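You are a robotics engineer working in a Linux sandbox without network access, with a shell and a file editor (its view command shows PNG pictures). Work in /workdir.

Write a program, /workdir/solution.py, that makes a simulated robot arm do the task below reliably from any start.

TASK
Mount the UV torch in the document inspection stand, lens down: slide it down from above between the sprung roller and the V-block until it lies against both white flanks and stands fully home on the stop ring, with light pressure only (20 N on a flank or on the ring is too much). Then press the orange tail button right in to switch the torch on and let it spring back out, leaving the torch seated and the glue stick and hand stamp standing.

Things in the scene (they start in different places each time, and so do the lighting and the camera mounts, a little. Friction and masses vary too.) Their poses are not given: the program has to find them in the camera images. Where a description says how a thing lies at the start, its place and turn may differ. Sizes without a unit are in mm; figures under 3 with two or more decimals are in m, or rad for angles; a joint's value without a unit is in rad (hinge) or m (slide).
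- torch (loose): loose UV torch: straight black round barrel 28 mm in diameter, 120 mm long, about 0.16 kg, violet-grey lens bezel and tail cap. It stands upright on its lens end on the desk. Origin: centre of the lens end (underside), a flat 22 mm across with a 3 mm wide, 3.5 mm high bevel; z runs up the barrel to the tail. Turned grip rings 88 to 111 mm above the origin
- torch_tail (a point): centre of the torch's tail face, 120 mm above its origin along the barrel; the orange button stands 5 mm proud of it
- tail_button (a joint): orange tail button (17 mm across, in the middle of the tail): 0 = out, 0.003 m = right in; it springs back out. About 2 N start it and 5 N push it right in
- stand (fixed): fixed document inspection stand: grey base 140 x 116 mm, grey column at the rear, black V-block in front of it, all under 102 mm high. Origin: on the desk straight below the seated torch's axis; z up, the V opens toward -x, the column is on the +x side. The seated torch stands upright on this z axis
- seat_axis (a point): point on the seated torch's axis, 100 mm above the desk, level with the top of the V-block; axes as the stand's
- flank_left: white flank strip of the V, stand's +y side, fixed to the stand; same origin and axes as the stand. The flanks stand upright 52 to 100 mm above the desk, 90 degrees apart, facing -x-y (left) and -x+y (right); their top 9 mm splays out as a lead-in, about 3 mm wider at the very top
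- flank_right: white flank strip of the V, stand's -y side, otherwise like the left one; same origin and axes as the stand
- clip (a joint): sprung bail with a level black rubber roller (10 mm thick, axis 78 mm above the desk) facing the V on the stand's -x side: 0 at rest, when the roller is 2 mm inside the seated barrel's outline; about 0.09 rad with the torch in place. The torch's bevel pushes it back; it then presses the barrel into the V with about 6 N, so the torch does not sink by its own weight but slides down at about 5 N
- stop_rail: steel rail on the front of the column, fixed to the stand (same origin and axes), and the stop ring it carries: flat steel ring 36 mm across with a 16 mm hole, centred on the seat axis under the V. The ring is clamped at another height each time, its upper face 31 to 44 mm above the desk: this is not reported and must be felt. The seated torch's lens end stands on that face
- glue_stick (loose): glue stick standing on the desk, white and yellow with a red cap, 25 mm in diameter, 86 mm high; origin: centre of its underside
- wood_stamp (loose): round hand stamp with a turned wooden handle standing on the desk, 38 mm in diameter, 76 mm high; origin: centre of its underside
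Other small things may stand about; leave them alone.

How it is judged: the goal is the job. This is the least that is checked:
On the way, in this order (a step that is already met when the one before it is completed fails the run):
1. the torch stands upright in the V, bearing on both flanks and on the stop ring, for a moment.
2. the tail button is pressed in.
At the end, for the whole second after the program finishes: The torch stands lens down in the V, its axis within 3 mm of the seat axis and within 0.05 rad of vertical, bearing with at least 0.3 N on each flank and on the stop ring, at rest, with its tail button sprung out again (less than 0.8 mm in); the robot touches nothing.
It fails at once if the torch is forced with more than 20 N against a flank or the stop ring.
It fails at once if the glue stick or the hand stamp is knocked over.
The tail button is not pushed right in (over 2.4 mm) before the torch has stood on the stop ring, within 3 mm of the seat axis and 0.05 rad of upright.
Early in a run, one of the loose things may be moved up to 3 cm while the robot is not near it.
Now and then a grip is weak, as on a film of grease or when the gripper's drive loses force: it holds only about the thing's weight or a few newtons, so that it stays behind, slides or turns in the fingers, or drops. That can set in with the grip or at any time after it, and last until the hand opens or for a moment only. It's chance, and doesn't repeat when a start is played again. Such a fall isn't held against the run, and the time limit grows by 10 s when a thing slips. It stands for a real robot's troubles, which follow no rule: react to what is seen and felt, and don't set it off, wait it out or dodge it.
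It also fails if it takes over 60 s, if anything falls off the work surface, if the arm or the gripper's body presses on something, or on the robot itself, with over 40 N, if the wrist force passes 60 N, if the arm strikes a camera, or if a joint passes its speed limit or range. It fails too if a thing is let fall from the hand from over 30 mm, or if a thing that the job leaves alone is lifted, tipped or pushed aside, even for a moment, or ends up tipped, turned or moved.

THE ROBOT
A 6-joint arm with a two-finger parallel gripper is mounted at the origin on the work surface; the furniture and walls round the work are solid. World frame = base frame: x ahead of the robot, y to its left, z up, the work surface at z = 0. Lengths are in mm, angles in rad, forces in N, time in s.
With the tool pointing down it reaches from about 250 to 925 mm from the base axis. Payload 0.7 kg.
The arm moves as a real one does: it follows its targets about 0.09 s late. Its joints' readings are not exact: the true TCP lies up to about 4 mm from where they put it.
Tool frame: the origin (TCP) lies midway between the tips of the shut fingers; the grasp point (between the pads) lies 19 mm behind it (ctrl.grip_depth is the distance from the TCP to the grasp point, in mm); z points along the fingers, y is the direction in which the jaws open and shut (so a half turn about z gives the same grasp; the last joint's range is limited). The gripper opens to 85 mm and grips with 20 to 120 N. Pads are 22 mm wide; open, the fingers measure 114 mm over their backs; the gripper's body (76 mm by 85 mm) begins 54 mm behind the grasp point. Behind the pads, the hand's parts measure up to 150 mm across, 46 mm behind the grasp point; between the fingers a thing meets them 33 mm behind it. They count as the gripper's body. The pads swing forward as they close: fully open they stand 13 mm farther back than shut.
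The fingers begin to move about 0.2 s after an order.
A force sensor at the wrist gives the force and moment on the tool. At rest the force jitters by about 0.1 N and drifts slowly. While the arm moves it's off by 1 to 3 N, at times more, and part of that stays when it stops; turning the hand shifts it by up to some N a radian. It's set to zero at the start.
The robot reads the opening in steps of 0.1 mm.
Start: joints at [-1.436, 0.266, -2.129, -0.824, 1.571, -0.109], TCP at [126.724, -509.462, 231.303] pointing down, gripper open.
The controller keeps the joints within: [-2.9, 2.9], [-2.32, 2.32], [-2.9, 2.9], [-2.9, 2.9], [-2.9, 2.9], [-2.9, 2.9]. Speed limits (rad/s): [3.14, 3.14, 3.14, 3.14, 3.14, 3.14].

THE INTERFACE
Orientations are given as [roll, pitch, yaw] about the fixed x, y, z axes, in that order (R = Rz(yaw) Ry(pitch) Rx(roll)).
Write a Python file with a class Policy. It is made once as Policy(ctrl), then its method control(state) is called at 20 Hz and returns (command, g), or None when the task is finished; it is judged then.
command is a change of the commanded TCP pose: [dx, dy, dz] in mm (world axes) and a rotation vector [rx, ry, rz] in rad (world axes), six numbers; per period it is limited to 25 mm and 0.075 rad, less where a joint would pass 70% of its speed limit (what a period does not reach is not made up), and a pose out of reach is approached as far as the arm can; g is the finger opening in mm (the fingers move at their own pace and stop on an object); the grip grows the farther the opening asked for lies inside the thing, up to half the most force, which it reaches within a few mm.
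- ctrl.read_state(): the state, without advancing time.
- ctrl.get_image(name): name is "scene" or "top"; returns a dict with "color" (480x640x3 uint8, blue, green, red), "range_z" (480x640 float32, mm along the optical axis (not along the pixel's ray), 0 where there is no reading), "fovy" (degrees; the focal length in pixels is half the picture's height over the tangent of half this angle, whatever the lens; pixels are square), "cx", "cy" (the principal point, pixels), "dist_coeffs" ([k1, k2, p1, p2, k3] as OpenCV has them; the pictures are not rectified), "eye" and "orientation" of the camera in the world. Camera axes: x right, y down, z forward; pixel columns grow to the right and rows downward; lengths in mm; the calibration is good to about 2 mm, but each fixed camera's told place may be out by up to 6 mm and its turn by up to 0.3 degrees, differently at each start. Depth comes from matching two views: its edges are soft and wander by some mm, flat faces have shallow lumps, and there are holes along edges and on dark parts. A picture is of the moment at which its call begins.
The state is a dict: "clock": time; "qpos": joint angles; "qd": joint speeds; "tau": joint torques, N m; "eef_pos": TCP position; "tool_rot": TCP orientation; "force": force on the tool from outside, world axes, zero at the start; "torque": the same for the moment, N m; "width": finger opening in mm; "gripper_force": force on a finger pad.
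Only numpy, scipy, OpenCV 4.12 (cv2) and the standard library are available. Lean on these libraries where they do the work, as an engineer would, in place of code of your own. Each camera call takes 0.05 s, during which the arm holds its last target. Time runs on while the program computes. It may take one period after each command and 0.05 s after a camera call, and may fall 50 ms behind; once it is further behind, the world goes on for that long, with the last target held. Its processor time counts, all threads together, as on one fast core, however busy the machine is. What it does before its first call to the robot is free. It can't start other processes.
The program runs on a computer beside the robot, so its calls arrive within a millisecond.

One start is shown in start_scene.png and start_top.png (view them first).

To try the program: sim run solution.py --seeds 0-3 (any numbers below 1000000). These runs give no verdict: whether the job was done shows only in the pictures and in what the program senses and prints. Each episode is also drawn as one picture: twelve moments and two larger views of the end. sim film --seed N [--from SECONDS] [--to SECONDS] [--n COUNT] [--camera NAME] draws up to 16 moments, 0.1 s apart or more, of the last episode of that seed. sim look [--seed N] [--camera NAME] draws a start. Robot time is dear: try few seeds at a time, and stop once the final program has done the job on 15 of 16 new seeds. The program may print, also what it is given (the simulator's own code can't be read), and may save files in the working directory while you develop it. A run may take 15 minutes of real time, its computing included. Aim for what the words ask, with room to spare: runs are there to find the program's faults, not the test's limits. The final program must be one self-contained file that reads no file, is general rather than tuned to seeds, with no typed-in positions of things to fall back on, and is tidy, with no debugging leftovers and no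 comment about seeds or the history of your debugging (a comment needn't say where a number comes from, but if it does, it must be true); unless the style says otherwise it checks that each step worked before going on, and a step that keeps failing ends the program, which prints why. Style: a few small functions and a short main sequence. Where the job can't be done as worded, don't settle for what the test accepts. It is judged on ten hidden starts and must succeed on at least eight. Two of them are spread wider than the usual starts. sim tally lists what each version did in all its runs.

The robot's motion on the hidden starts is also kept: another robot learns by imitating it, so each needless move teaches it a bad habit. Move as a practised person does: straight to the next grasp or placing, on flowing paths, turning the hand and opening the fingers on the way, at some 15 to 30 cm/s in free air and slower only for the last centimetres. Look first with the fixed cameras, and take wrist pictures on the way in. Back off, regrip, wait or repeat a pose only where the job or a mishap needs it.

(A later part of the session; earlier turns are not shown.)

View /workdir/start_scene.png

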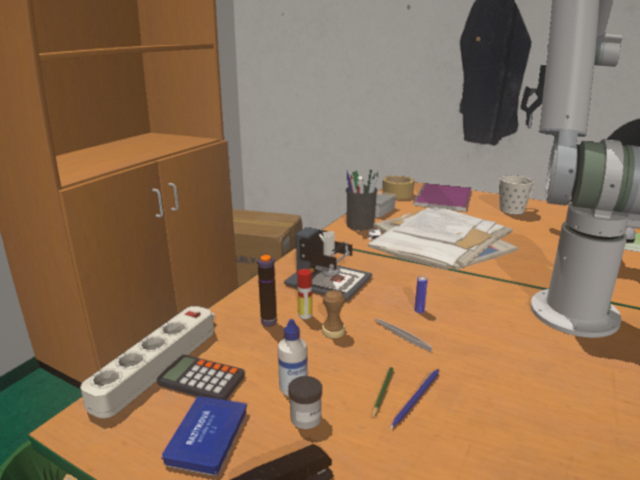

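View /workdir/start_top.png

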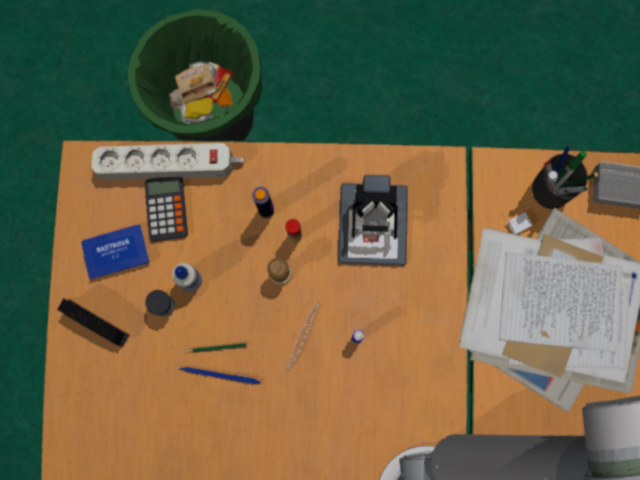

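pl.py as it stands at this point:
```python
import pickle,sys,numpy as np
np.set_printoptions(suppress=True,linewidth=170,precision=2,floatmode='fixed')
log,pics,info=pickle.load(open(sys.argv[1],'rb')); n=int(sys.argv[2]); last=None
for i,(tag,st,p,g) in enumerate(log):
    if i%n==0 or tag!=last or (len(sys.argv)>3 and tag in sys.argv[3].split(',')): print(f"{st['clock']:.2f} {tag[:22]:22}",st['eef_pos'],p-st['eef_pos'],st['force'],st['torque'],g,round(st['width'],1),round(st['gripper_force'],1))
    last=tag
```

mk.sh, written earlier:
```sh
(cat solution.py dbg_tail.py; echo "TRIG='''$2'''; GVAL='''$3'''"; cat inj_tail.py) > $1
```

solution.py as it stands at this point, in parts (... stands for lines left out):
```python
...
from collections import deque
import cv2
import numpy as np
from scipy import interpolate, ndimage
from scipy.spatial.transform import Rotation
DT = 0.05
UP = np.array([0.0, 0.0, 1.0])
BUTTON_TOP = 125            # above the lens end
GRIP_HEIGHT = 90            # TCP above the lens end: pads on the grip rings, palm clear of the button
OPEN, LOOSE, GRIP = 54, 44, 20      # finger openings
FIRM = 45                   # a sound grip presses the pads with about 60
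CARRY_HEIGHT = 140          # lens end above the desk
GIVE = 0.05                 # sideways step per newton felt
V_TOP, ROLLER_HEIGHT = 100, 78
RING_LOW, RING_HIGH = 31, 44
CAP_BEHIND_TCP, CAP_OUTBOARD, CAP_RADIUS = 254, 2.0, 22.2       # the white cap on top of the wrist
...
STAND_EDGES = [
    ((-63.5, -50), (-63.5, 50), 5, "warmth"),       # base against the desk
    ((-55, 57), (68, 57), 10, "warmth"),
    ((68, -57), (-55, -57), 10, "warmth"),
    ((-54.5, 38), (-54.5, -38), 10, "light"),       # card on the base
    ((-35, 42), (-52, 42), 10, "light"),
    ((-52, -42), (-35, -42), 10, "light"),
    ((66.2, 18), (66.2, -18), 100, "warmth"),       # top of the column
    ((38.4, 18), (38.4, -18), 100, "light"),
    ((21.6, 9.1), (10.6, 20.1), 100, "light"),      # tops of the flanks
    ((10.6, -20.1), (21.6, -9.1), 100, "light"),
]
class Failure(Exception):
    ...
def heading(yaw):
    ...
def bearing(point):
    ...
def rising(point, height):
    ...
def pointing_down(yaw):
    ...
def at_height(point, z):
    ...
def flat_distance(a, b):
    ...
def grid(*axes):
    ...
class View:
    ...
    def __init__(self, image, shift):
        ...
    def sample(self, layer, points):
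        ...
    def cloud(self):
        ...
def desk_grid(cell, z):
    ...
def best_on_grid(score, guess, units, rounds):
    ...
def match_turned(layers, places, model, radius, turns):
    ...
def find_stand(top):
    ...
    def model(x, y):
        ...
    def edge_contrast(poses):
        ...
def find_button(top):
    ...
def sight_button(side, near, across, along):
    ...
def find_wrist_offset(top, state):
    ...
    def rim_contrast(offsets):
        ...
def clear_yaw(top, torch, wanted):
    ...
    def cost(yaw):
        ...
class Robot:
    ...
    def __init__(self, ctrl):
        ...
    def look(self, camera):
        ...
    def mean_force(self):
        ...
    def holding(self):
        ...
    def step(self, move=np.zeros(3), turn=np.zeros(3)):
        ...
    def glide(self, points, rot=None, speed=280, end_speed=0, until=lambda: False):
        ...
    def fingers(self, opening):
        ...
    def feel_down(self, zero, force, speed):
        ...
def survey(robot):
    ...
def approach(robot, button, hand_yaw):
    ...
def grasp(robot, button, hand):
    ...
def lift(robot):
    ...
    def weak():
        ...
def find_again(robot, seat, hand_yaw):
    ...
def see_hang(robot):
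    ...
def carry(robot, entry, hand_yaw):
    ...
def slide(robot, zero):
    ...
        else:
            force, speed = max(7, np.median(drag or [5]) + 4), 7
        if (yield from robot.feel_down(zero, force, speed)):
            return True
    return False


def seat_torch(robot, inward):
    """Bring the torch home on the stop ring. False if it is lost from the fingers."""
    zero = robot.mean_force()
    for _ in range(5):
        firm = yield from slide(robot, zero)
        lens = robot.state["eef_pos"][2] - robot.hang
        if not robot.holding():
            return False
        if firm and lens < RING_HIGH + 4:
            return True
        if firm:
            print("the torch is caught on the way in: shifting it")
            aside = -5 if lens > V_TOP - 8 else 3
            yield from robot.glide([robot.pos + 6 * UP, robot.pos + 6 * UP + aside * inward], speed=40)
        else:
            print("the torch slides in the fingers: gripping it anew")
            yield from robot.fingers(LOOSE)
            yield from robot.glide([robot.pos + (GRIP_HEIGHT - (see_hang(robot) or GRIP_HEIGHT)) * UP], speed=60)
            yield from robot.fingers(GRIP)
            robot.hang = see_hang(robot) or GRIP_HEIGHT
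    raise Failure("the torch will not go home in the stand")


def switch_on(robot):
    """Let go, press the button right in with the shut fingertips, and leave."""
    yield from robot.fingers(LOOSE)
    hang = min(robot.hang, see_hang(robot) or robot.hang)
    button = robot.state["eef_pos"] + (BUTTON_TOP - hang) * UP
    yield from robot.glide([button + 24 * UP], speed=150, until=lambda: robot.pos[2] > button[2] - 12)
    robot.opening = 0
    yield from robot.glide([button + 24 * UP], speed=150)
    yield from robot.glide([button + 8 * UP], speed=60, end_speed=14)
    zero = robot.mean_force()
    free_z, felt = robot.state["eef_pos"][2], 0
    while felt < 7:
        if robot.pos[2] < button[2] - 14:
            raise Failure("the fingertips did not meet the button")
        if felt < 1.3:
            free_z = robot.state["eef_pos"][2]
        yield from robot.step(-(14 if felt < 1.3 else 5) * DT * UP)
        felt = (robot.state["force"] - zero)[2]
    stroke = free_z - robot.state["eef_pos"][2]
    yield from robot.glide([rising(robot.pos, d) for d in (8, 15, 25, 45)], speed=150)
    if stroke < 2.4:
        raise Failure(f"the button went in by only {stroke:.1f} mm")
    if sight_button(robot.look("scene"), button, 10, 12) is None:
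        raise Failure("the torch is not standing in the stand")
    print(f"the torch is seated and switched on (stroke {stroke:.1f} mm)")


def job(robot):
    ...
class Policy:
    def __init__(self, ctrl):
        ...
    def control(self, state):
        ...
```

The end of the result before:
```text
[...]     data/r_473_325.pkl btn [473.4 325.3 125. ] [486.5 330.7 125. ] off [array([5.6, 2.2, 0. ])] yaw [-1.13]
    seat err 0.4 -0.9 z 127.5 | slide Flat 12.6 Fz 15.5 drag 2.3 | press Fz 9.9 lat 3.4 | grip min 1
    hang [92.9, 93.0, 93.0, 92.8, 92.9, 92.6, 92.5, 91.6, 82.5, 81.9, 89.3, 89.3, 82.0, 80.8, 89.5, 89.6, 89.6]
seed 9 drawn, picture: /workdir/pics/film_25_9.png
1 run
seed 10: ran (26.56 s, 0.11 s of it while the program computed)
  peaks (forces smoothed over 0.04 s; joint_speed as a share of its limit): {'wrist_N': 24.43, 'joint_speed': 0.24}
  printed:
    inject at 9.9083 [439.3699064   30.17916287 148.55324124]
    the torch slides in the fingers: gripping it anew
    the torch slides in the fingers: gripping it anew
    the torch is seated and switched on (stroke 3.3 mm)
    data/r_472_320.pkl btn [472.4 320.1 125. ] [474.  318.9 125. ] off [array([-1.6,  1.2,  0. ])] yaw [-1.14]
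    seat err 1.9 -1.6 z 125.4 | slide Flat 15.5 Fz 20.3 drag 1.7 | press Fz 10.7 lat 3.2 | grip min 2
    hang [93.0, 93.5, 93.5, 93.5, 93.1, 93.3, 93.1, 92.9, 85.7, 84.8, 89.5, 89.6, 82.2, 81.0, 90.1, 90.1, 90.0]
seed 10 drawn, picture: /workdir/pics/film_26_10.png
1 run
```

```bash
cd /workdir; python3 pl.py data/r_472_320.pkl 1 | awk '$1>10.9 && $1<16.6' | awk 'NR%2' | cut -c1-135; echo;  python3 pl.py data/r_472_320.pkl 1 | awk '$1>17.7' | grep 'switch_on  '| cut -c1-110 | awk 'NR<26 || NR>45'
```

```text
10.91 seat_torch/slide/feel_ [440.19  28.97 134.56] [-0.03  0.11 -1.41] [-0.81  0.11  1.47] [0.06 0.16 0.01] 20 28.0 1.8
11.01 seat_torch/slide/feel_ [440.17  28.97 133.88] [-0.07  0.14 -1.42] [-0.78  0.09  1.18] [0.07 0.14 0.01] 20 28.0 1.8
11.11 seat_torch/slide/feel_ [440.15  28.97 133.20] [-0.13  0.16 -1.44] [-0.90  0.08  1.50] [0.07 0.12 0.01] 20 28.0 1.8
11.21 seat_torch/slide/feel_ [440.14  28.92 132.53] [-0.15  0.25 -1.47] [-0.58  0.46  1.07] [0.10 0.10 0.00] 20 28.0 1.9
11.31 seat_torch/slide/feel_ [440.12  28.90 131.85] [-0.18  0.32 -1.49] [-0.50  0.21  1.18] [0.12 0.06 0.00] 20 28.0 2.0
11.41 seat_torch/slide/feel_ [440.10  28.88 131.16] [-0.18  0.39 -1.50] [-0.46  0.52  1.16] [0.14 0.04 0.01] 20 28.0 2.1
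11.51 seat_torch/slide/feel_ [440.09  28.87 130.47] [-0.17  0.47 -1.51] [-0.07  0.59  1.22] [0.16 0.01 0.01] 20 28.0 2.2
11.66 seat_torch/slide/feel_ [440.07  28.86 129.68] [-0.12  0.55 -1.43] [0.01 0.53 1.07] [ 0.17 -0.00  0.01] 20 28.0 2.2
11.76 seat_torch/slide/feel_ [440.08  28.86 129.08] [-0.12  0.62 -1.52] [-0.14  0.49  1.17] [ 0.18 -0.00  0.01] 20 28.0 2.2
11.86 seat_torch/slide/feel_ [440.08  28.83 128.35] [-0.11  0.74 -1.49] [-0.05  0.67  1.46] [ 0.21 -0.02  0.01] 20 28.0 2.3
11.96 seat_torch/slide/feel_ [440.26  28.73 127.88] [-0.40  0.88 -1.72] [-1.08  0.17  3.99] [0.10 0.17 0.00] 20 28.0 2.0
12.06 seat_torch/slide/feel_ [440.29  28.70 127.24] [-0.47  0.93 -1.78] [-0.53 -0.14  3.84] [ 0.04  0.07 -0.00] 20 28.0 1.8
12.16 seat_torch/slide/feel_ [440.29  28.70 126.52] [-0.45  0.92 -1.76] [ 0.11 -0.28  4.10] [ 0.02 -0.00 -0.00] 20 28.0 1.9
12.26 seat_torch/slide/feel_ [440.27  28.70 125.79] [-0.41  0.90 -1.69] [ 0.21 -0.24  4.35] [ 0.04 -0.04  0.01] 20 28.0 2.0
12.36 seat_torch/slide/feel_ [440.26  28.70 125.08] [-0.36  0.87 -1.60] [ 0.43 -0.37  4.45] [ 0.05 -0.07  0.01] 20 28.0 2.1
12.46 seat_torch/slide/feel_ [440.25  28.71 124.41] [-0.32  0.84 -1.39] [ 0.06 -0.39  4.98] [ 0.05 -0.09  0.02] 20 28.0 2.2
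12.56 seat_torch/slide/feel_ [440.24  28.71 123.86] [-0.29  0.82 -1.26] [ 0.11 -0.25  4.96] [ 0.05 -0.10  0.00] 20 28.0 2.3
12.66 seat_torch/slide/feel_ [440.24  28.71 123.43] [-0.22  0.82 -1.26] [ 0.34 -0.30  5.00] [ 0.05 -0.11  0.02] 20 28.0 2.4
12.76 seat_torch/slide/feel_ [440.24  28.71 122.98] [-0.18  0.81 -1.11] [ 0.12 -0.17  5.51] [ 0.04 -0.07  0.02] 20 28.0 2.5
12.86 seat_torch/slide/feel_ [440.25  28.70 122.60] [-0.15  0.80 -1.00] [-0.01 -0.34  5.57] [ 0.05 -0.03  0.01] 20 28.0 2.5
12.96 seat_torch/slide/feel_ [440.26  28.70 122.31] [-0.12  0.79 -0.93] [ 0.08 -0.22  5.70] [ 0.03 -0.02  0.02] 20 28.0 2.6
13.06 seat_torch/slide/feel_ [440.26  28.70 122.06] [-0.13  0.78 -0.92] [-0.23 -0.27  5.76] [ 0.01 -0.00  0.02] 20 28.0 2.6
13.16 seat_torch/slide/feel_ [440.26  28.70 121.83] [-0.14  0.76 -0.89] [-0.35 -0.38  5.84] [0.02 0.02 0.01] 20 28.0 2.7
13.26 seat_torch/slide/feel_ [440.26  28.70 121.62] [-0.15  0.76 -0.92] [-0.19 -0.15  5.55] [0.02 0.00 0.00] 20 28.0 2.6
13.36 seat_torch/slide/feel_ [440.26  28.70 121.41] [-0.15  0.74 -0.95] [-0.28 -0.36  5.54] [0.02 0.01 0.00] 20 28.0 2.6
13.46 seat_torch/slide/feel_ [440.26  28.70 121.18] [-0.14  0.71 -0.94] [-0.12 -0.47  5.60] [ 0.01 -0.01  0.02] 20 28.0 2.6
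13.61 seat_torch/fingers     [440.26  28.70 120.88] [-0.14  0.71 -0.63] [-0.21 -0.33  5.64] [ 0.02 -0.01  0.01] 44 28.0 2.6
13.71 seat_torch/fingers     [440.26  28.70 120.85] [-0.14  0.71 -0.60] [-0.14 -0.43  5.79] [ 0.01 -0.01  0.01] 44 28.0 2.6
13.81 seat_torch/fingers     [439.86  28.73 120.53] [ 0.26  0.69 -0.28] [-0.29 -0.36 -0.17] [0.03 0.03 0.02] 44 33.9 0.0
13.91 seat_torch/glide       [439.56  28.74 120.18] [0.56 0.67 1.81] [ 0.30 -0.27  0.31] [0.02 0.02 0.01] 44 44.0 0.0
14.06 seat_torch/glide       [439.14  28.77 119.87] [0.98 0.65 5.57] [ 0.02 -0.36 -0.08] [ 0.01 -0.02  0.02] 44 44.0 0.0
14.16 seat_torch/fingers     [436.96  28.91 120.96] [3.16 0.50 4.48] [-0.20 -0.57 -0.14] [ 0.01 -0.00  0.00] 20 44.0 0.0
14.26 seat_torch/fingers     [437.26  28.89 123.14] [2.87 0.52 2.30] [-0.15 -0.14 -0.08] [ 0.01 -0.00  0.00] 20 44.0 0.0
14.36 seat_torch/fingers     [438.36  28.82 124.23] [1.76 0.59 1.22] [-0.17 -0.11 -0.06] [ 0.02 -0.02  0.00] 20 38.0 0.0
14.46 seat_torch/fingers     [439.67  29.01 125.18] [0.45 0.40 0.27] [ 1.29  1.15 -3.76] [ 0.43 -0.35  0.03] 20 26.6 59.1
14.66 seat_torch/slide/feel_ [439.93  29.03 125.51] [ 0.42  0.60 -0.75] [ 2.15  1.99 -2.91] [ 0.48 -0.58  0.01] 20 26.6 59.0
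14.76 seat_torch/slide/feel_ [440.03  28.99 125.57] [ 0.50  0.75 -1.51] [ 1.21  0.60 -0.56] [ 0.22 -0.34  0.01] 20 27.8 5.9
14.86 seat_torch/slide/feel_ [440.11  29.21 125.65] [ 0.51  0.54 -2.29] [ 0.45 -0.16 -0.81] [ 0.05 -0.14  0.01] 20 27.8 4.5
14.96 seat_torch/slide/feel_ [440.56  29.24 125.87] [-0.10  0.43 -3.20] [-2.45 -0.96  0.25] [-0.15  0.47  0.00] 20 27.8 4.6
15.06 seat_torch/slide/feel_ [440.94  29.11 125.05] [-0.79  0.42 -3.02] [-3.70 -1.74  0.68] [-0.31  0.75  0.00] 20 27.8 6.1
15.16 seat_torch/slide/feel_ [441.31  29.07 124.04] [-1.53  0.27 -2.57] [-3.89 -1.93  0.30] [-0.34  0.82  0.01] 20 28.0 4.9
15.26 seat_torch/slide/feel_ [441.54  29.06 123.28] [-2.17  0.10 -2.28] [-4.11 -1.98  0.33] [-0.36  0.80  0.00] 20 28.1 4.7
15.36 seat_torch/slide/feel_ [441.16  29.11 122.64] [-2.02 -0.08 -2.33] [-2.04 -1.41  0.36] [-0.20  0.42  0.01] 20 28.1 2.8
15.46 seat_torch/slide/feel_ [440.58  29.15 121.85] [-1.57 -0.21 -2.24] [-1.63 -1.08  0.60] [-0.16  0.34  0.01] 20 27.8 4.0
15.56 seat_torch/slide/feel_ [440.26  29.19 121.06] [-1.28 -0.29 -2.16] [-0.18 -0.54  0.42] [-0.00  0.05  0.02] 20 27.8 4.9
15.66 seat_torch/slide/feel_ [440.11  29.21 120.31] [-1.05 -0.33 -2.10] [ 0.77 -0.21  0.39] [ 0.07 -0.15  0.01] 20 27.8 5.0
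15.76 seat_torch/slide/feel_ [440.01  29.23 119.53] [-0.83 -0.32 -2.02] [1.27 0.29 0.58] [ 0.14 -0.30  0.01] 20 27.8 5.1
15.86 seat_torch/slide/feel_ [439.94  29.24 118.73] [-0.57 -0.29 -1.92] [1.78 0.38 0.30] [ 0.19 -0.39  0.02] 20 27.8 5.4
15.96 seat_torch/fingers     [439.91  29.25 117.91] [-0.44 -0.28 -1.46] [1.90 0.39 0.58] [ 0.21 -0.44  0.03] 44 27.8 5.6
16.11 seat_torch/fingers     [439.84  29.30 117.11] [-0.36 -0.34 -0.65] [2.36 0.34 0.30] [ 0.24 -0.50  0.03] 44 27.8 5.9
16.21 seat_torch/fingers     [439.78  29.31 117.08] [-0.31 -0.34 -0.63] [2.48 0.38 0.32] [ 0.21 -0.53  0.03] 44 27.8 5.2
16.31 seat_torch/fingers     [439.04  29.32 116.75] [ 0.43 -0.36 -0.29] [-0.27 -0.21 -0.22] [ 0.01 -0.00  0.03] 44 41.1 0.0
16.46 seat_torch/glide       [438.98  29.33 116.72] [ 0.50 -0.36  4.48] [-0.16 -0.29 -0.20] [ 0.01 -0.01  0.01] 44 44.0 0.0
16.56 seat_torch/glide       [436.99  29.44 116.50] [ 2.49 -0.48  8.96] [ 0.05  0.11 -0.47] [ 0.04 -0.02  0.02] 44 44.0 0.0

18.91 switch_on/switch_on    [442.28  28.31 174.49] [-1.97  0.07 -6.80] [-0.05 -0.19 -0.30] [ 0.02 -0.02  0.01
18.96 switch_on/switch_on    [441.41  28.41 171.18] [-1.09 -0.02 -4.19] [ 0.10 -0.46 -0.70] [0.01 0.01 0.01] 0
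19.01 switch_on/switch_on    [440.90  28.47 169.18] [-0.59 -0.08 -2.88] [ 0.10 -0.52 -0.58] [ 0.01 -0.00  0.02
19.06 switch_on/switch_on    [440.80  28.50 168.17] [-0.49 -0.11 -2.58] [-0.12  0.02 -0.08] [0.03 0.00 0.02] 0
19.11 switch_on/switch_on    [440.81  28.51 167.54] [-0.50 -0.13 -2.64] [-0.18 -0.42 -0.12] [0.02 0.01 0.02] 0
19.16 switch_on/switch_on    [440.79  28.53 166.93] [-0.48 -0.15 -2.73] [-0.27 -0.29 -0.25] [ 0.02 -0.01  0.01
19.21 switch_on/switch_on    [440.73  28.55 166.26] [-0.42 -0.16 -2.76] [-0.23 -0.42 -0.09] [ 0.01 -0.00  0.03
19.26 switch_on/switch_on    [440.65  28.56 165.53] [-0.34 -0.18 -2.74] [ 0.06 -0.47  0.33] [0.02 0.00 0.01] 0
19.31 switch_on/switch_on    [440.58  28.57 164.78] [-0.26 -0.19 -2.68] [-0.12 -0.60 -0.01] [ 0.01 -0.01  0.02
19.36 switch_on/switch_on    [440.69  28.58 164.18] [-0.38 -0.20 -2.33] [-0.85 -0.12  2.11] [0.03 0.15 0.01] 0
19.41 switch_on/switch_on    [440.72  28.58 163.55] [-0.41 -0.20 -1.96] [-1.09 -0.30  3.05] [0.05 0.18 0.02] 0
19.46 switch_on/switch_on    [440.72  28.55 163.02] [-0.41 -0.17 -1.68] [-0.77  0.13  3.70] [0.12 0.19 0.01] 0
19.51 switch_on/switch_on    [440.74  28.49 162.68] [-0.43 -0.11 -1.59] [-0.98  0.45  3.89] [0.22 0.18 0.03] 0
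19.56 switch_on/switch_on    [440.76  28.43 162.44] [-0.45 -0.05 -1.60] [-0.95  0.75  4.01] [0.29 0.17 0.05] 0
19.61 switch_on/switch_on    [440.77  28.38 162.21] [-0.46  0.00 -1.62] [-1.08  0.99  4.30] [0.32 0.16 0.02] 0
19.66 switch_on/switch_on    [440.77  28.35 161.97] [-0.46  0.03 -1.63] [-0.82  1.22  4.41] [0.36 0.15 0.02] 0
19.71 switch_on/switch_on    [440.77  28.33 161.72] [-0.46  0.06 -1.62] [-0.93  1.62  4.75] [0.37 0.15 0.02] 0
20.91 switch_on              [440.92  28.22 175.41] [-0.23  0.36 -3.48] [-0.19 -0.51 -0.57] [ 0.02 -0.01  0.02
20.96 switch_on              [440.55  28.25 173.12] [ 0.14  0.33 -1.44] [ 0.14 -0.43 -0.64] [0.00 0.01 0.03] 0
21.01 switch_on              [440.43  28.26 172.03] [ 0.26  0.32 -0.61] [-0.15 -0.41 -0.43] [ 0.03 -0.00  0.02
21.06 switch_on              [440.59  28.25 171.83] [ 0.10  0.33 -0.65] [ 0.05 -0.18 -0.02] [ 0.01 -0.01  0.02
21.11 switch_on              [440.78  28.18 171.91] [-0.09  0.40 -0.98] [ 0.02 -0.46  0.26] [ 0.02 -0.01  0.02
21.16 switch_on              [440.88  28.16 171.92] [-0.19  0.42 -1.24] [ 0.02 -0.52 -0.03] [ 0.02 -0.01  0.02
21.21 switch_on              [440.90  28.16 171.81] [-0.21  0.42 -1.38] [-0.13 -0.55  0.02] [ 0.03 -0.01  0.02
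21.26 switch_on              [440.88  28.15 171.60] [-0.19  0.43 -1.42] [-0.16 -0.55 -0.05] [ 0.01 -0.01  0.01
22.31 switch_on              [440.74  28.14 166.11] [-0.04  0.44 -0.80] [-0.07 -0.51  0.02] [ 0.03 -0.00  0.02
22.36 switch_on              [440.71  28.15 165.91] [-0.02  0.43 -0.66] [-0.22 -0.32  0.04] [ 0.02 -0.02  0.01
22.41 switch_on              [440.71  28.15 165.80] [-0.02  0.43 -0.61] [ 0.12 -0.48  0.02] [0.01 0.01 0.01] 0
22.46 switch_on              [440.72  28.14 165.76] [-0.03  0.44 -0.63] [ 0.01 -0.50 -0.16] [ 0.01 -0.00  0.00
22.51 switch_on              [440.74  28.14 165.73] [-0.05  0.44 -0.66] [-0.06 -0.38 -0.02] [ 0.02 -0.01  0.01
22.56 switch_on              [440.75  28.14 165.69] [-0.06  0.44 -0.68] [ 0.01 -0.47  0.07] [ 0.02 -0.02  0.01
22.61 switch_on              [440.75  28.14 165.64] [-0.06  0.44 -0.69] [-0.08 -0.61 -0.12] [ 0.02 -0.00  0.00
22.66 switch_on              [440.75  28.14 165.58] [-0.06  0.44 -0.69] [-0.03 -0.53 -0.02] [ 0.00 -0.00  0.01
22.71 switch_on              [440.75  28.14 165.52] [-0.06  0.44 -0.69] [ 0.03 -0.54 -0.08] [0.02 0.01 0.02] 0
22.76 switch_on              [440.74  28.14 165.45] [-0.05  0.44 -0.69] [ 0.04 -0.25 -0.02] [0.01 0.00 0.02] 0
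22.81 switch_on              [440.75  28.14 165.39] [-0.05  0.44 -0.68] [-0.17 -0.48  0.06] [0.01 0.00 0.02] 0
22.86 switch_on              [440.74  28.14 165.33] [-0.05  0.44 -0.68] [-0.21 -0.41 -0.02] [ 0.01 -0.01  0.01
22.91 switch_on              [440.74  28.14 165.27] [-0.05  0.44 -0.68] [ 0.01 -0.40 -0.07] [ 0.02 -0.00  0.02
22.96 switch_on              [440.74  28.14 165.21] [-0.05  0.44 -0.68] [-0.07 -0.51  0.03] [ 0.01 -0.01  0.01
23.01 switch_on              [440.74  28.14 165.14] [-0.05  0.44 -0.68] [-0.17 -0.34  0.04] [ 0.00 -0.00  0.02
23.06 switch_on              [440.74  28.14 165.08] [-0.05  0.44 -0.68] [ 0.02 -0.62  0.19] [ 0.02 -0.01  0.01
23.11 switch_on              [440.74  28.14 165.02] [-0.05  0.44 -0.67] [-0.09 -0.61 -0.10] [ 0.02 -0.01  0.02
23.16 switch_on              [440.74  28.14 164.96] [-0.05  0.44 -0.67] [-0.03 -0.46 -0.02] [ 0.01 -0.00  0.02
23.21 switch_on              [440.74  28.14 164.90] [-0.05  0.44 -0.67] [-0.27 -0.24  0.05] [ 0.02 -0.02  0.01
23.26 switch_on              [440.74  28.14 164.84] [-0.05  0.44 -0.67] [-0.03 -0.50 -0.06] [ 0.02 -0.01  0.02
23.31 switch_on              [440.74  28.14 164.78] [-0.05  0.43 -0.67] [-0.03 -0.49 -0.07] [ 0.02 -0.01  0.01
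23.36 switch_on              [440.74  28.14 164.72] [-0.05  0.44 -0.67] [-0.24 -0.47  0.05] [ 0.03 -0.00  0.02
23.41 switch_on              [440.74  28.14 164.66] [-0.05  0.44 -0.67] [-0.22 -0.43  0.16] [ 0.02 -0.01  0.01
23.46 switch_on              [440.77  28.14 164.63] [-0.08  0.44 -0.70] [-0.44 -0.51  0.57] [0.04 0.04 0.02] 0
23.51 switch_on              [440.80  28.14 164.61] [-0.11  0.44 -0.74] [-0.55 -0.21  1.06] [0.02 0.09 0.00] 0
23.56 switch_on              [440.83  28.14 164.60] [-0.14  0.44 -0.79] [-0.88 -0.23  1.69] [0.03 0.13 0.01] 0
23.61 switch_on              [440.86  28.14 164.58] [-0.17  0.44 -0.84] [-0.93 -0.36  1.95] [0.03 0.17 0.02] 0
23.66 switch_on              [440.86  28.14 164.53] [-0.16  0.44 -0.84] [-0.99 -0.39  2.13] [0.03 0.16 0.03] 0
23.71 switch_on              [440.85  28.14 164.47] [-0.16  0.44 -0.84] [-0.93 -0.28  2.07] [0.01 0.15 0.01] 0
23.76 switch_on              [440.85  28.14 164.40] [-0.16  0.44 -0.83] [-0.76 -0.41  2.08] [0.02 0.14 0.02] 0
23.81 switch_on              [440.85  28.14 164.32] [-0.16  0.44 -0.82] [-0.97 -0.49  2.09] [0.02 0.15 0.01] 0
23.86 switch_on              [440.85  28.14 164.25] [-0.16  0.44 -0.89] [-0.87 -0.34  2.36] [0.02 0.14 0.02] 0
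23.91 switch_on              [440.85  28.14 164.18] [-0.16  0.44 -0.97] [-0.80 -0.31  2.23] [0.03 0.14 0.00] 0
23.96 switch_on              [440.85  28.14 164.08] [-0.16  0.44 -1.03] [-0.94 -0.27  2.39] [-0.01  0.15  0.02
24.01 switch_on              [440.85  28.14 163.95] [-0.16  0.44 -1.04] [-1.01 -0.36  2.44] [0.02 0.15 0.01] 0
24.06 switch_on              [440.86  28.14 163.80] [-0.16  0.44 -1.04] [-1.04 -0.46  2.57] [0.03 0.14 0.02] 0
24.11 switch_on              [440.86  28.14 163.64] [-0.17  0.44 -1.04] [-0.81 -0.23  2.71] [0.03 0.16 0.02] 0
24.16 switch_on              [440.86  28.14 163.49] [-0.17  0.44 -1.03] [-1.03 -0.27  3.19] [0.03 0.17 0.02] 0
24.21 switch_on              [440.86  28.14 163.34] [-0.17  0.44 -1.03] [-1.07 -0.32  3.08] [0.03 0.18 0.01] 0
24.26 switch_on              [440.86  28.14 163.19] [-0.17  0.44 -1.03] [-0.81 -0.39  3.50] [0.04 0.18 0.01] 0
24.31 switch_on              [440.86  28.14 163.04] [-0.17  0.44 -1.04] [-0.85 -0.43  3.58] [0.03 0.17 0.01] 0
24.36 switch_on              [440.87  28.14 162.90] [-0.18  0.44 -1.04] [-0.88 -0.38  3.54] [0.04 0.19 0.02] 0
24.41 switch_on              [440.87  28.14 162.75] [-0.18  0.44 -1.04] [-1.15 -0.46  3.92] [0.03 0.19 0.02] 0
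24.46 switch_on              [440.87  28.14 162.60] [-0.18  0.44 -1.04] [-1.07 -0.36  4.06] [0.04 0.20 0.01] 0
24.51 switch_on              [440.87  28.14 162.46] [-0.18  0.44 -1.05] [-1.29 -0.22  4.01] [0.03 0.20 0.01] 0
24.56 switch_on              [440.87  28.14 162.31] [-0.18  0.44 -1.05] [-1.19 -0.23  4.22] [0.04 0.21 0.02] 0
24.61 switch_on              [440.87  28.14 162.16] [-0.18  0.44 -1.05] [-1.17 -0.33  4.46] [0.03 0.22 0.00] 0
24.66 switch_on              [440.87  28.14 162.01] [-0.18  0.44 -1.05] [-0.94 -0.31  4.48] [0.05 0.22 0.00] 0
24.71 switch_on              [440.88  28.14 161.86] [-0.18  0.44 -1.05] [-1.13 -0.31  4.84] [0.02 0.23 0.02] 0
24.76 switch_on              [440.88  28.13 161.71] [-0.19  0.45 -1.05] [-1.38 -0.27  4.88] [0.02 0.23 0.02] 0
24.81 switch_on              [440.88  28.14 161.56] [-0.19  0.44 -1.05] [-1.51 -0.22  4.85] [0.03 0.24 0.02] 0
24.86 switch_on              [440.99  28.13 161.52] [-0.29  0.45 -1.16] [-2.02 -0.38  6.96] [0.02 0.41 0.01] 0
```

```bash
cd /workdir; python3 pl.py data/r_472_320.pkl 1 | awk '$1>16.3 && $1<17.9' | cut -c1-135; echo;  python3 pl.py data/r_473_325.pkl 1 | awk '$1>8.7 && $1<17.9' | awk 'NR%3==0 || /fingers/' | cut -c1-135
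```

```text
16.31 seat_torch/fingers     [439.04  29.32 116.75] [ 0.43 -0.36 -0.29] [-0.27 -0.21 -0.22] [ 0.01 -0.00  0.03] 44 41.1 0.0
16.36 seat_torch/glide       [438.98  29.33 116.72] [ 0.50 -0.36  1.49] [-0.06 -0.46 -0.23] [ 0.01 -0.00  0.01] 44 44.0 0.0
16.46 seat_torch/glide       [438.98  29.33 116.72] [ 0.50 -0.36  4.48] [-0.16 -0.29 -0.20] [ 0.01 -0.01  0.01] 44 44.0 0.0
16.51 seat_torch/glide       [438.60  29.35 116.49] [ 0.87 -0.38  7.63] [ 0.26 -0.35 -0.33] [ 0.01 -0.04  0.01] 44 44.0 0.0
16.56 seat_torch/glide       [436.99  29.44 116.50] [ 2.49 -0.48  8.96] [ 0.05  0.11 -0.47] [ 0.04 -0.02  0.02] 44 44.0 0.0
16.61 seat_torch/fingers     [435.58  29.38 118.15] [ 3.89 -0.41  7.31] [-0.56  0.07 -0.10] [0.01 0.01 0.01] 20 44.0 0.0
16.66 seat_torch/fingers     [435.60  29.25 120.85] [ 3.88 -0.28  4.61] [-0.35 -0.34  0.26] [0.01 0.00 0.02] 20 44.0 0.0
16.71 seat_torch/fingers     [436.65  29.09 123.20] [ 2.82 -0.12  2.25] [-0.26 -0.05  0.74] [ 0.01 -0.02  0.01] 20 44.0 0.0
16.76 seat_torch/fingers     [437.49  28.96 124.40] [1.98 0.01 1.05] [ 0.22 -0.24  0.42] [ 0.02 -0.01  0.02] 20 44.0 0.0
16.81 seat_torch/fingers     [437.93  28.87 124.81] [1.55 0.10 0.65] [-0.09 -0.14  0.00] [ 0.02 -0.02  0.01] 20 44.0 0.0
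16.86 seat_torch/fingers     [438.20  28.80 124.94] [1.28 0.17 0.51] [-0.12 -0.39 -0.09] [ 0.02 -0.01  0.01] 20 38.0 0.0
16.91 seat_torch/fingers     [438.44  28.77 125.05] [1.04 0.19 0.41] [ 0.74 -0.88 -0.35] [ 0.08 -0.28  0.02] 20 30.8 1.0
16.96 seat_torch/fingers     [439.40  28.94 125.59] [ 0.08  0.03 -0.14] [ 1.21  1.18 -3.30] [ 0.50 -0.36  0.01] 20 26.6 59.0
17.01 seat_torch/slide/feel_ [439.46  28.96 125.64] [ 0.14  0.13 -0.51] [ 2.16  2.27 -2.20] [ 0.62 -0.58  0.02] 20 26.6 59.1
17.16 seat_torch/slide/feel_ [439.46  28.96 125.64] [ 0.25  0.25 -0.84] [ 2.15  2.23 -1.90] [ 0.61 -0.57  0.01] 20 26.6 59.1
17.21 seat_torch/slide/feel_ [439.46  28.95 125.64] [ 0.37  0.38 -1.15] [ 2.17  2.41 -2.08] [ 0.62 -0.57  0.02] 20 26.6 59.1
17.26 seat_torch/slide/feel_ [439.46  28.96 125.64] [ 0.49  0.48 -1.49] [ 2.07  2.05 -2.03] [ 0.61 -0.56  0.02] 20 26.6 59.1
17.31 seat_torch/slide/feel_ [439.46  28.96 125.64] [ 0.61  0.60 -1.82] [ 2.18  2.09 -2.00] [ 0.62 -0.56  0.02] 20 26.6 59.1
17.36 seat_torch/slide/feel_ [439.46  28.95 125.64] [ 0.72  0.71 -2.15] [ 2.09  2.16 -2.29] [ 0.60 -0.54  0.02] 20 26.6 59.1
17.41 seat_torch/slide/feel_ [439.53  28.94 125.70] [ 0.70  0.83 -2.56] [ 0.82  1.94 -3.23] [ 0.55 -0.22  0.03] 20 26.6 59.1
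17.46 seat_torch/slide/feel_ [439.71  28.91 125.66] [ 0.43  0.99 -2.86] [-2.11  2.40  0.68] [0.61 0.51 0.03] 20 26.6 59.4
17.51 seat_torch/slide/feel_ [439.95  28.86 125.49] [-0.19  1.21 -2.49] [-7.77  3.32  9.75] [0.68 1.79 0.03] 20 26.6 60.2
17.56 seat_torch/slide/feel_ [440.18  28.82 125.42] [-1.17  1.47 -1.43] [-15.15   4.03  18.97] [0.72 3.35 0.02] 20 26.6 61.1
17.61 switch_on/switch_on/fi [440.20  28.81 125.43] [-1.19  1.48 -1.43] [-15.80   3.70  18.48] [0.73 3.42 0.03] 44 26.6 61.0
17.66 switch_on/switch_on/fi [440.20  28.81 125.43] [-1.19  1.48 -1.43] [-15.55   3.81  18.57] [0.74 3.39 0.03] 44 26.6 61.0
17.71 switch_on/switch_on/fi [440.20  28.81 125.43] [-1.19  1.47 -1.43] [-15.20   3.80  18.44] [0.73 3.38 0.04] 44 26.6 61.0
17.76 switch_on/switch_on/fi [440.20  28.81 125.43] [-1.19  1.47 -1.43] [-15.64   3.85  18.39] [0.76 3.37 0.06] 44 26.6 61.0
17.81 switch_on/switch_on/fi [440.20  28.81 125.43] [-1.19  1.47 -1.43] [-15.39   3.71  18.49] [0.75 3.37 0.04] 44 26.6 61.0
17.86 switch_on/switch_on/fi [440.28  28.40 125.42] [-1.28  1.88 -1.42] [-1.19  0.28 -0.50] [0.06 0.08 0.02] 44 32.6 0.0

8.89 seat_torch/slide/feel_ [473.21  -7.21 176.05] [ 0.02  0.46 -3.17] [ 0.39  0.29 -1.34] [ 0.00 -0.01 -0.00] 20 28.0 3.3
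9.04 seat_torch/slide/feel_ [473.32  -7.21 173.13] [-0.06  0.48 -3.56] [-0.18 -0.27 -1.91] [ 0.01  0.00 -0.00] 20 28.0 3.3
9.19 seat_torch/slide/feel_ [473.65  -7.22 170.00] [-0.38  0.52 -3.73] [0.31 0.17 0.56] [-0.01 -0.09 -0.01] 20 28.0 3.8
9.39 seat_torch/slide/feel_ [474.55  -7.34 167.35] [-1.13  0.65 -4.27] [ 1.21 -0.04  4.15] [-0.01 -0.31 -0.03] 20 28.0 3.0
9.54 seat_torch/slide/feel_ [473.81  -7.15 163.48] [-0.11  0.49 -4.91] [2.49 0.59 0.02] [ 0.18 -0.72 -0.02] 20 28.0 5.7
9.74 seat_torch/slide/feel_ [473.80  -7.13 157.34] [ 0.29  0.61 -3.53] [ 3.26  1.30 -0.09] [ 0.26 -0.84 -0.04] 20 28.0 6.4
9.89 seat_torch/slide/feel_ [474.19  -7.20 153.83] [ 0.29  0.79 -4.81] [2.53 0.63 0.26] [ 0.19 -0.60 -0.03] 20 28.0 5.0
10.09 seat_torch/slide/feel_ [474.36  -7.21 147.69] [ 0.46  0.93 -3.65] [ 2.10  0.81 -0.24] [ 0.20 -0.62 -0.01] 20 28.0 4.8
10.24 seat_torch/slide/feel_ [474.77  -7.29 144.07] [ 0.34  1.10 -4.82] [1.88 0.46 0.20] [ 0.09 -0.38 -0.01] 20 28.0 3.3
10.44 seat_torch/slide/feel_ [474.89  -7.31 137.96] [ 0.50  1.19 -1.00] [ 1.90  0.54 -0.19] [ 0.10 -0.42  0.00] 20 28.0 3.3
10.59 seat_torch/slide/feel_ [475.21  -7.34 137.12] [ 0.35  1.24 -1.21] [ 0.45 -0.38  0.61] [-0.07 -0.15  0.01] 20 28.0 2.3
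10.74 seat_torch/slide/feel_ [475.34  -6.99 136.24] [ 0.26  0.73 -1.38] [ 0.13 -1.01  0.73] [-0.19 -0.03 -0.01] 20 28.0 1.3
10.89 seat_torch/slide/feel_ [475.47  -6.84 135.21] [ 0.15  0.46 -1.40] [ 0.11 -0.82  0.84] [-0.17 -0.03  0.00] 20 28.0 0.7
11.04 seat_torch/slide/feel_ [475.51  -6.80 134.14] [ 0.12  0.33 -1.38] [-0.23 -0.57  0.55] [-0.13  0.02  0.00] 20 28.0 0.6
11.19 seat_torch/slide/feel_ [475.53  -6.80 133.08] [ 0.05  0.24 -1.37] [-0.46 -0.78  0.95] [-0.13  0.06  0.00] 20 28.0 0.6
11.34 seat_torch/slide/feel_ [475.53  -6.80 132.06] [-0.00  0.14 -1.40] [-0.57 -0.55  0.92] [-0.13  0.07  0.01] 20 28.0 0.5
11.49 seat_torch/slide/feel_ [475.52  -6.80 131.03] [-0.04  0.03 -1.42] [-0.64 -0.77  1.13] [-0.13  0.07  0.02] 20 28.0 0.5
11.64 seat_torch/slide/feel_ [475.50  -6.78 130.01] [-0.10 -0.04 -1.45] [-0.76 -0.28  0.95] [-0.03  0.07  0.01] 20 28.0 0.5
11.84 seat_torch/slide/feel_ [475.47  -6.77 128.92] [-0.14 -0.07 -1.41] [-0.55 -0.24  0.90] [-0.03  0.04 -0.01] 20 28.0 0.6
11.99 seat_torch/slide/feel_ [475.44  -6.77 127.99] [-0.13 -0.11 -1.53] [-0.13 -0.34  1.29] [-0.01  0.02  0.00] 20 28.0 0.6
12.14 seat_torch/slide/feel_ [475.40  -6.70 126.89] [-0.12 -0.21 -1.48] [-0.12 -0.15  1.15] [-0.01  0.01  0.00] 20 28.0 0.6
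12.29 seat_torch/slide/feel_ [475.38  -6.68 125.84] [-0.10 -0.23 -1.47] [-0.12 -0.01  1.12] [ 0.00  0.02 -0.00] 20 28.0 0.6
12.44 seat_torch/slide/feel_ [475.38  -6.68 124.78] [-0.08 -0.21 -1.47] [-0.12 -0.09  1.31] [ 0.00 -0.00  0.00] 20 28.0 0.7
12.59 seat_torch/slide/feel_ [475.37  -6.68 123.73] [-0.08 -0.22 -1.47] [-0.08 -0.07  1.45] [-0.01 -0.01 -0.01] 20 28.0 0.7
12.74 seat_torch/slide/feel_ [475.36  -6.67 122.67] [-0.05 -0.23 -1.46] [ 0.03 -0.22  1.33] [-0.01 -0.01  0.01] 20 28.0 0.7
12.89 seat_torch/slide/feel_ [475.35  -6.68 121.61] [-0.07 -0.24 -1.45] [-0.20 -0.15  1.48] [0.00 0.02 0.00] 20 28.0 0.7
13.04 seat_torch/fingers     [475.34  -6.67 120.56] [-0.07 -0.27 -1.10] [-0.28 -0.11  1.29] [ 0.00 -0.01 -0.00] 44 28.0 0.7
13.14 seat_torch/fingers     [475.32  -6.67 119.98] [-0.05 -0.27 -0.52] [-0.19 -0.14  1.42] [ 0.01 -0.02 -0.02] 44 28.0 0.8
13.19 seat_torch/fingers     [475.32  -6.67 119.91] [-0.05 -0.27 -0.45] [-0.24 -0.28  1.55] [ 0.02 -0.01  0.00] 44 28.0 0.8
13.24 seat_torch/fingers     [475.32  -6.67 119.91] [-0.05 -0.27 -0.45] [-0.25 -0.26  1.61] [-0.01 -0.01  0.00] 44 28.0 0.7
13.29 seat_torch/fingers     [475.32  -6.72 119.91] [-0.04 -0.22 -0.45] [-0.13  0.26  1.32] [ 0.07 -0.02  0.01] 44 28.0 0.8
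13.34 seat_torch/fingers     [475.20  -6.89 119.84] [ 0.07 -0.05 -0.38] [-0.15 -0.21  0.02] [-0.01  0.00  0.01] 44 33.9 0.0
13.39 seat_torch/fingers     [475.13  -7.03 119.81] [ 0.15  0.09 -0.34] [-0.41 -0.25 -0.08] [-0.00 -0.02  0.00] 44 41.3 0.0
13.59 seat_torch/glide       [475.03  -7.23 119.76] [0.25 0.29 7.04] [ 0.46 -0.03  0.08] [ 0.00 -0.05  0.00] 44 44.0 0.0
13.69 seat_torch/fingers     [472.42  -6.91 121.17] [ 2.85 -0.03  6.37] [-0.11 -0.08 -0.61] [0.00 0.01 0.01] 20 44.0 0.0
13.74 seat_torch/fingers     [472.01  -6.85 123.28] [ 3.26 -0.09  4.27] [-0.14  0.36 -0.39] [ 0.00  0.03 -0.00] 20 44.0 0.0
13.79 seat_torch/fingers     [472.54  -6.92 125.05] [ 2.73 -0.02  2.49] [-0.13 -0.04  0.12] [ 0.01  0.00 -0.00] 20 44.0 0.0
13.84 seat_torch/fingers     [473.21  -7.01 126.07] [2.07 0.07 1.48] [-0.06  0.04 -0.11] [ 0.00 -0.01  0.01] 20 44.0 0.0
13.89 seat_torch/fingers     [473.66  -7.08 126.53] [1.61 0.14 1.02] [-0.09 -0.16 -0.06] [-0.01 -0.01 -0.01] 20 44.0 0.0
13.94 seat_torch/fingers     [473.99  -7.12 126.78] [1.29 0.18 0.76] [ 0.08  0.07 -0.45] [-0.01 -0.01  0.01] 20 38.0 0.0
13.99 seat_torch/fingers     [474.24  -7.15 126.98] [1.03 0.21 0.56] [ 0.06  0.13 -0.28] [ 0.00 -0.01 -0.00] 20 30.8 0.0
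14.04 seat_torch/fingers     [474.99  -6.95 127.46] [0.28 0.01 0.09] [ 0.77  1.35 -3.36] [ 0.33 -0.18 -0.01] 20 26.6 59.4
14.29 seat_torch/slide/feel_ [475.14  -6.96 127.64] [ 0.43  0.23 -1.14] [ 1.88  1.21 -2.65] [ 0.30 -0.50  0.00] 20 27.4 24.4
14.44 seat_torch/slide/feel_ [475.18  -7.06 127.69] [ 0.60  0.50 -2.24] [ 1.05  0.92 -0.77] [ 0.22 -0.30 -0.00] 20 27.8 7.0
14.59 seat_torch/slide/feel_ [475.88  -7.50 127.89] [-0.23  0.94 -3.50] [-1.94 -0.75  0.63] [-0.11  0.35 -0.01] 20 27.8 6.3
14.74 seat_torch/slide/feel_ [476.21  -7.64 126.18] [-0.98  0.87 -2.76] [-3.58 -1.72  0.58] [-0.32  0.70  0.01] 20 27.8 7.1
14.89 seat_torch/slide/feel_ [476.59  -7.73 124.85] [-2.08  0.64 -2.03] [-5.43 -2.29  1.00] [-0.49  1.11 -0.00] 20 27.8 9.0
15.04 seat_torch/slide/feel_ [476.30  -7.65 124.33] [-2.30  0.31 -2.38] [-2.76 -1.44  0.53] [-0.33  0.59  0.00] 20 27.8 6.1
15.19 seat_torch/slide/feel_ [475.70  -7.52 123.42] [-1.83  0.12 -2.52] [-0.22 -0.16  0.43] [-0.03  0.02 -0.01] 20 27.8 4.6
15.34 seat_torch/slide/feel_ [475.37  -7.30 122.21] [-1.36 -0.04 -2.36] [1.25 0.50 0.32] [ 0.13 -0.32  0.00] 20 27.8 7.1
15.49 seat_torch/slide/feel_ [475.18  -7.19 120.93] [-0.87 -0.01 -2.13] [2.16 1.05 0.61] [ 0.25 -0.54 -0.00] 20 27.8 7.5
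15.59 seat_torch/fingers     [475.14  -7.18 120.07] [-0.69  0.03 -1.62] [2.68 1.41 0.92] [ 0.29 -0.63 -0.00] 44 27.8 7.7
15.69 seat_torch/fingers     [475.08  -7.16 119.34] [-0.63  0.02 -0.89] [3.15 1.33 0.76] [ 0.31 -0.70  0.00] 44 27.8 8.0
15.74 seat_torch/fingers     [475.06  -7.16 119.23] [-0.61  0.01 -0.78] [3.45 1.52 0.75] [ 0.33 -0.74  0.01] 44 27.8 8.1
15.79 seat_torch/fingers     [475.02  -7.23 119.21] [-0.57  0.09 -0.76] [3.70 1.92 0.75] [ 0.40 -0.78  0.01] 44 27.8 8.4
15.84 seat_torch/fingers     [474.98  -7.35 119.19] [-0.53  0.21 -0.74] [3.70 1.92 0.56] [ 0.45 -0.83 -0.00] 44 27.8 8.8
15.89 seat_torch/fingers     [474.39  -7.51 118.90] [ 0.06  0.36 -0.45] [-0.18 -0.11  0.30] [-0.01  0.01 -0.00] 44 33.7 0.0
15.94 seat_torch/fingers     [473.92  -7.58 118.67] [ 0.53  0.43 -0.22] [-0.30 -0.08 -0.06] [ 0.00  0.01 -0.01] 44 41.0 0.0
15.99 seat_torch/glide       [473.82  -7.64 118.62] [0.63 0.49 1.58] [ 0.04 -0.01 -0.18] [-0.00  0.01 -0.00] 44 44.0 0.0
16.19 seat_torch/glide       [471.84  -7.42 118.13] [2.61 0.28 9.47] [-0.10  0.22 -1.02] [ 0.01 -0.02 -0.01] 44 44.0 0.0
16.24 seat_torch/fingers     [470.53  -7.24 119.68] [3.92 0.10 7.92] [-0.13  0.09 -0.53] [-0.00  0.01  0.01] 20 44.0 0.0
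16.29 seat_torch/fingers     [470.45  -7.23 122.33] [4.00 0.08 5.27] [-0.60 -0.01  0.23] [ 0.01 -0.00  0.01] 20 44.0 0.0
16.34 seat_torch/fingers     [471.44  -7.36 124.76] [3.01 0.22 2.84] [ 0.09 -0.09  0.36] [ 0.01 -0.01 -0.00] 20 44.0 0.0
16.39 seat_torch/fingers     [472.31  -7.48 126.10] [2.14 0.34 1.50] [0.41 0.29 0.20] [ 0.00 -0.01 -0.00] 20 44.0 0.0
16.44 seat_torch/fingers     [472.78  -7.55 126.62] [1.66 0.40 0.98] [0.05 0.04 0.04] [ 0.01 -0.00 -0.01] 20 44.0 0.0
16.49 seat_torch/fingers     [473.08  -7.59 126.84] [1.36 0.45 0.76] [-0.09 -0.18 -0.39] [ 0.01  0.00 -0.00] 20 38.0 0.0
16.54 seat_torch/fingers     [473.43  -7.58 127.07] [1.02 0.44 0.53] [2.50 2.55 2.66] [ 0.37 -0.50 -0.00] 20 30.8 1.4
16.59 seat_torch/fingers     [474.46  -7.62 127.73] [-0.02  0.47 -0.13] [ 3.03  2.28 -2.81] [ 0.68 -0.70 -0.01] 20 26.6 59.7
16.64 seat_torch/slide/feel_ [474.53  -7.61 127.78] [ 0.03  0.61 -0.49] [ 1.96  2.78 -2.30] [ 0.71 -0.54 -0.00] 20 26.6 59.6
16.89 seat_torch/slide/feel_ [474.53  -7.61 127.78] [ 0.36  1.04 -1.41] [ 2.10  2.82 -2.18] [ 0.71 -0.54  0.00] 20 26.6 59.6
17.04 seat_torch/slide/feel_ [474.54  -7.62 127.79] [ 0.66  1.46 -2.37] [ 1.74  2.57 -2.92] [ 0.70 -0.46  0.00] 20 26.6 59.6
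17.19 seat_torch/slide/feel_ [474.98  -7.65 127.51] [-0.26  2.06 -2.64] [-7.20  4.72  8.31] [0.94 1.57 0.02] 20 26.6 60.3
17.34 seat_torch/slide/feel_ [475.20  -7.45 127.46] [-2.12  2.38 -0.62] [-10.60   2.65  11.38] [ 0.54  2.44 -0.01] 20 26.6 60.6
17.39 switch_on/fingers      [475.19  -7.42 127.46] [-2.12  2.35 -0.62] [-10.31   2.25  10.96] [ 0.47  2.36 -0.00] 44 26.6 60.5
17.44 switch_on/fingers      [475.19  -7.39 127.46] [-2.11  2.32 -0.62] [-9.34  2.13 10.71] [ 0.43  2.23 -0.00] 44 26.6 60.5
17.49 switch_on/fingers      [475.12  -7.35 127.48] [-2.04  2.28 -0.64] [-6.80  2.27  7.65] [0.47 1.68 0.02] 44 26.6 60.2
17.54 switch_on/fingers      [475.12  -7.35 127.48] [-2.04  2.28 -0.64] [-6.90  2.14  7.62] [0.45 1.68 0.02] 44 26.6 60.2
17.59 switch_on/fingers      [475.12  -7.35 127.48] [-2.04  2.28 -0.64] [-6.78  2.24  7.62] [0.46 1.69 0.03] 44 26.6 60.2
17.64 switch_on/fingers      [475.12  -7.46 127.46] [-2.05  2.39 -0.62] [-0.39  0.74  0.03] [ 0.06  0.02 -0.00] 44 32.6 0.0
17.69 switch_on/fingers      [475.13  -7.49 127.46] [-2.06  2.42 -0.62] [-0.10 -0.44 -0.31] [-0.01 -0.00 -0.01] 44 40.0 0.0
17.84 switch_on/glide        [474.59  -6.95 127.25] [-1.34  1.67  4.83] [-0.16  0.06 -0.72] [0.01 0.01 0.00] 44 44.0 0.0
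```

```bash
cd /workdir; python3 - <<'E'
s=open('solution.py').read()
a=s.index('def seat_torch'); b=s.index('def switch_on')
s=s[:a]+'''def regrip(robot):
    """Take a new grip on the torch in the V, higher up if it has slid far into the hand."""
    yield from robot.fingers(35)
    slid = GRIP_HEIGHT - (see_hang(robot) or robot.hang - 15)
    if slid > 13:
        robot.opening = LOOSE
        yield from robot.glide([rising(robot.pos, slid + 14)], speed=100)
        yield from robot.glide([rising(robot.pos, -14)], speed=60)
    yield from robot.fingers(GRIP)
    robot.hang = see_hang(robot) or GRIP_HEIGHT


def seat_torch(robot, inward):
    """Bring the torch home on the stop ring. False if it is lost from the fingers."""
    zero = robot.mean_force()
    for _ in range(6):
        firm = yield from slide(robot, zero)
        lens = robot.state["eef_pos"][2] - robot.hang
        if not robot.holding():
            return False
        if not firm:
            print("the torch slides in the fingers: gripping it anew")
            yield from regrip(robot)
        elif lens > RING_HIGH + 4:
            print("the torch is caught on the way in: shifting it")
            above = robot.pos + 12 * UP
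            yield from robot.glide([above, above + (-5 if lens > V_TOP - 16 else 3) * inward], speed=60)
        else:
            return True
    raise Failure("the torch will not go home in the stand")


'''+s[b:]
open('solution.py','w').write(s)
E
sh mk.sh i1.py "False" "0"; cat >> i1.py <<'E'
_sl=slide; _n=[0]
def slide(robot,zero):
    _n[0]+=1
    if _n[0]==1:
        while not (robot.pos[2]-robot.hang<84 and (robot.state['force']-zero)[2]>1.3): yield from robot.feel_down(zero,12,22 if robot.pos[2]-robot.hang>84 else 6)
        print('perched at',robot.state['eef_pos'][2]-robot.hang); return False
    r=yield from _sl(robot,zero)
    if _n[0]==2: return False
    if _n[0]==3:
        global see_hang
        sh=see_hang; k=[0]
        def see_hang(r):
            k[0]+=1; h=sh(r); return h-(14 if k[0]==1 else 0)
        return False
    return r
E
sh mk.sh i2.py "False" "0"; cat >> i2.py <<'E'
_c=carry
def carry(robot,entry,y): return (yield from _c(robot,entry+[7,5,0],y))
E
sh mk.sh i3.py "False" "0"; cat >> i3.py <<'E'
_c=carry
def carry(robot,entry,y): return (yield from _c(robot,entry+[-4,-2,0],y))
E
sim run i1.py --seeds 11; sim run i2.py --seeds 6; sim run i3.py --seeds 4
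```

```text
seed 11: ran (20.57 s, 0.12 s of it while the program computed)
  peaks (forces smoothed over 0.04 s; joint_speed as a share of its limit): {'wrist_N': 20.35, 'joint_speed': 0.31}
  printed:
    perched at 78.19027268572
    the torch slides in the fingers: gripping it anew
    the torch slides in the fingers: gripping it anew
    the torch slides in the fingers: gripping it anew
    the torch is seated and switched on (stroke 3.2 mm)
    data/r_403_181.pkl btn [403.6 181.8 125. ] [411. 182. 125.] off [array([-7.4, -0.2,  0. ])] yaw [-1.15]
    seat err 1.5 2.5 z 128.4 | slide Flat 13.1 Fz 22.1 drag 2.6 | press Fz 10.4 lat 3.4 | grip min 59
    hang [94.1, 95.9, 96.5, 96.8, 95.1, 95.7, 95.6, 95.3, 95.1, 96.6, 96.6, 95.6, 96.4, 96.4, 95.7]
seed 11 drawn, picture: /workdir/pics/film_27_11.png
1 run
seed 6: ran (16.31 s, 0.11 s of it while the program computed)
  peaks (forces smoothed over 0.04 s; joint_speed as a share of its limit): {'wrist_N': 13.27, 'joint_speed': 0.26}
  printed:
    the torch is caught on the way in: shifting it
    the torch is seated and switched on (stroke 3.6 mm)
    data/r_367_338.pkl btn [367.4 338.8 125. ] [392.5 336.4 125. ] off [array([-1.4, -0.2,  0. ])] yaw [-1.11]
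    seat err -0.5 -0.5 z 135.3 | slide Flat 6.1 Fz 15.2 drag 2.1 | press Fz 9.9 lat 2.6 | grip min 59
    hang [92.4, 92.5, 92.5, 92.6, 92.7, 92.6, 92.7, 92.4]
seed 6 drawn, picture: /workdir/pics/film_28_6.png
1 run
seed 4: ran (16.02 s, 0.12 s of it while the program computed)
  peaks (forces smoothed over 0.04 s; joint_speed as a share of its limit): {'wrist_N': 11.54, 'joint_speed': 0.23}
  printed:
    the torch is seated and switched on (stroke 3.4 mm)
    data/r_487_236.pkl btn [487.8 236.8 125. ] [513.5 225.6 125. ] off [array([-8. ,  2.6,  0. ])] yaw [-1.15]
    seat err 1.9 -2.2 z 130.1 | slide Flat 6.7 Fz 12.2 drag 2.5 | press Fz 10.7 lat 3.4 | grip min 59
    hang [93.2, 92.9, 93.4, 93.2, 93.3, 93.3, 93.3, 93.1, 92.9]
seed 4 drawn, picture: /workdir/pics/film_29_4.png
1 run
```

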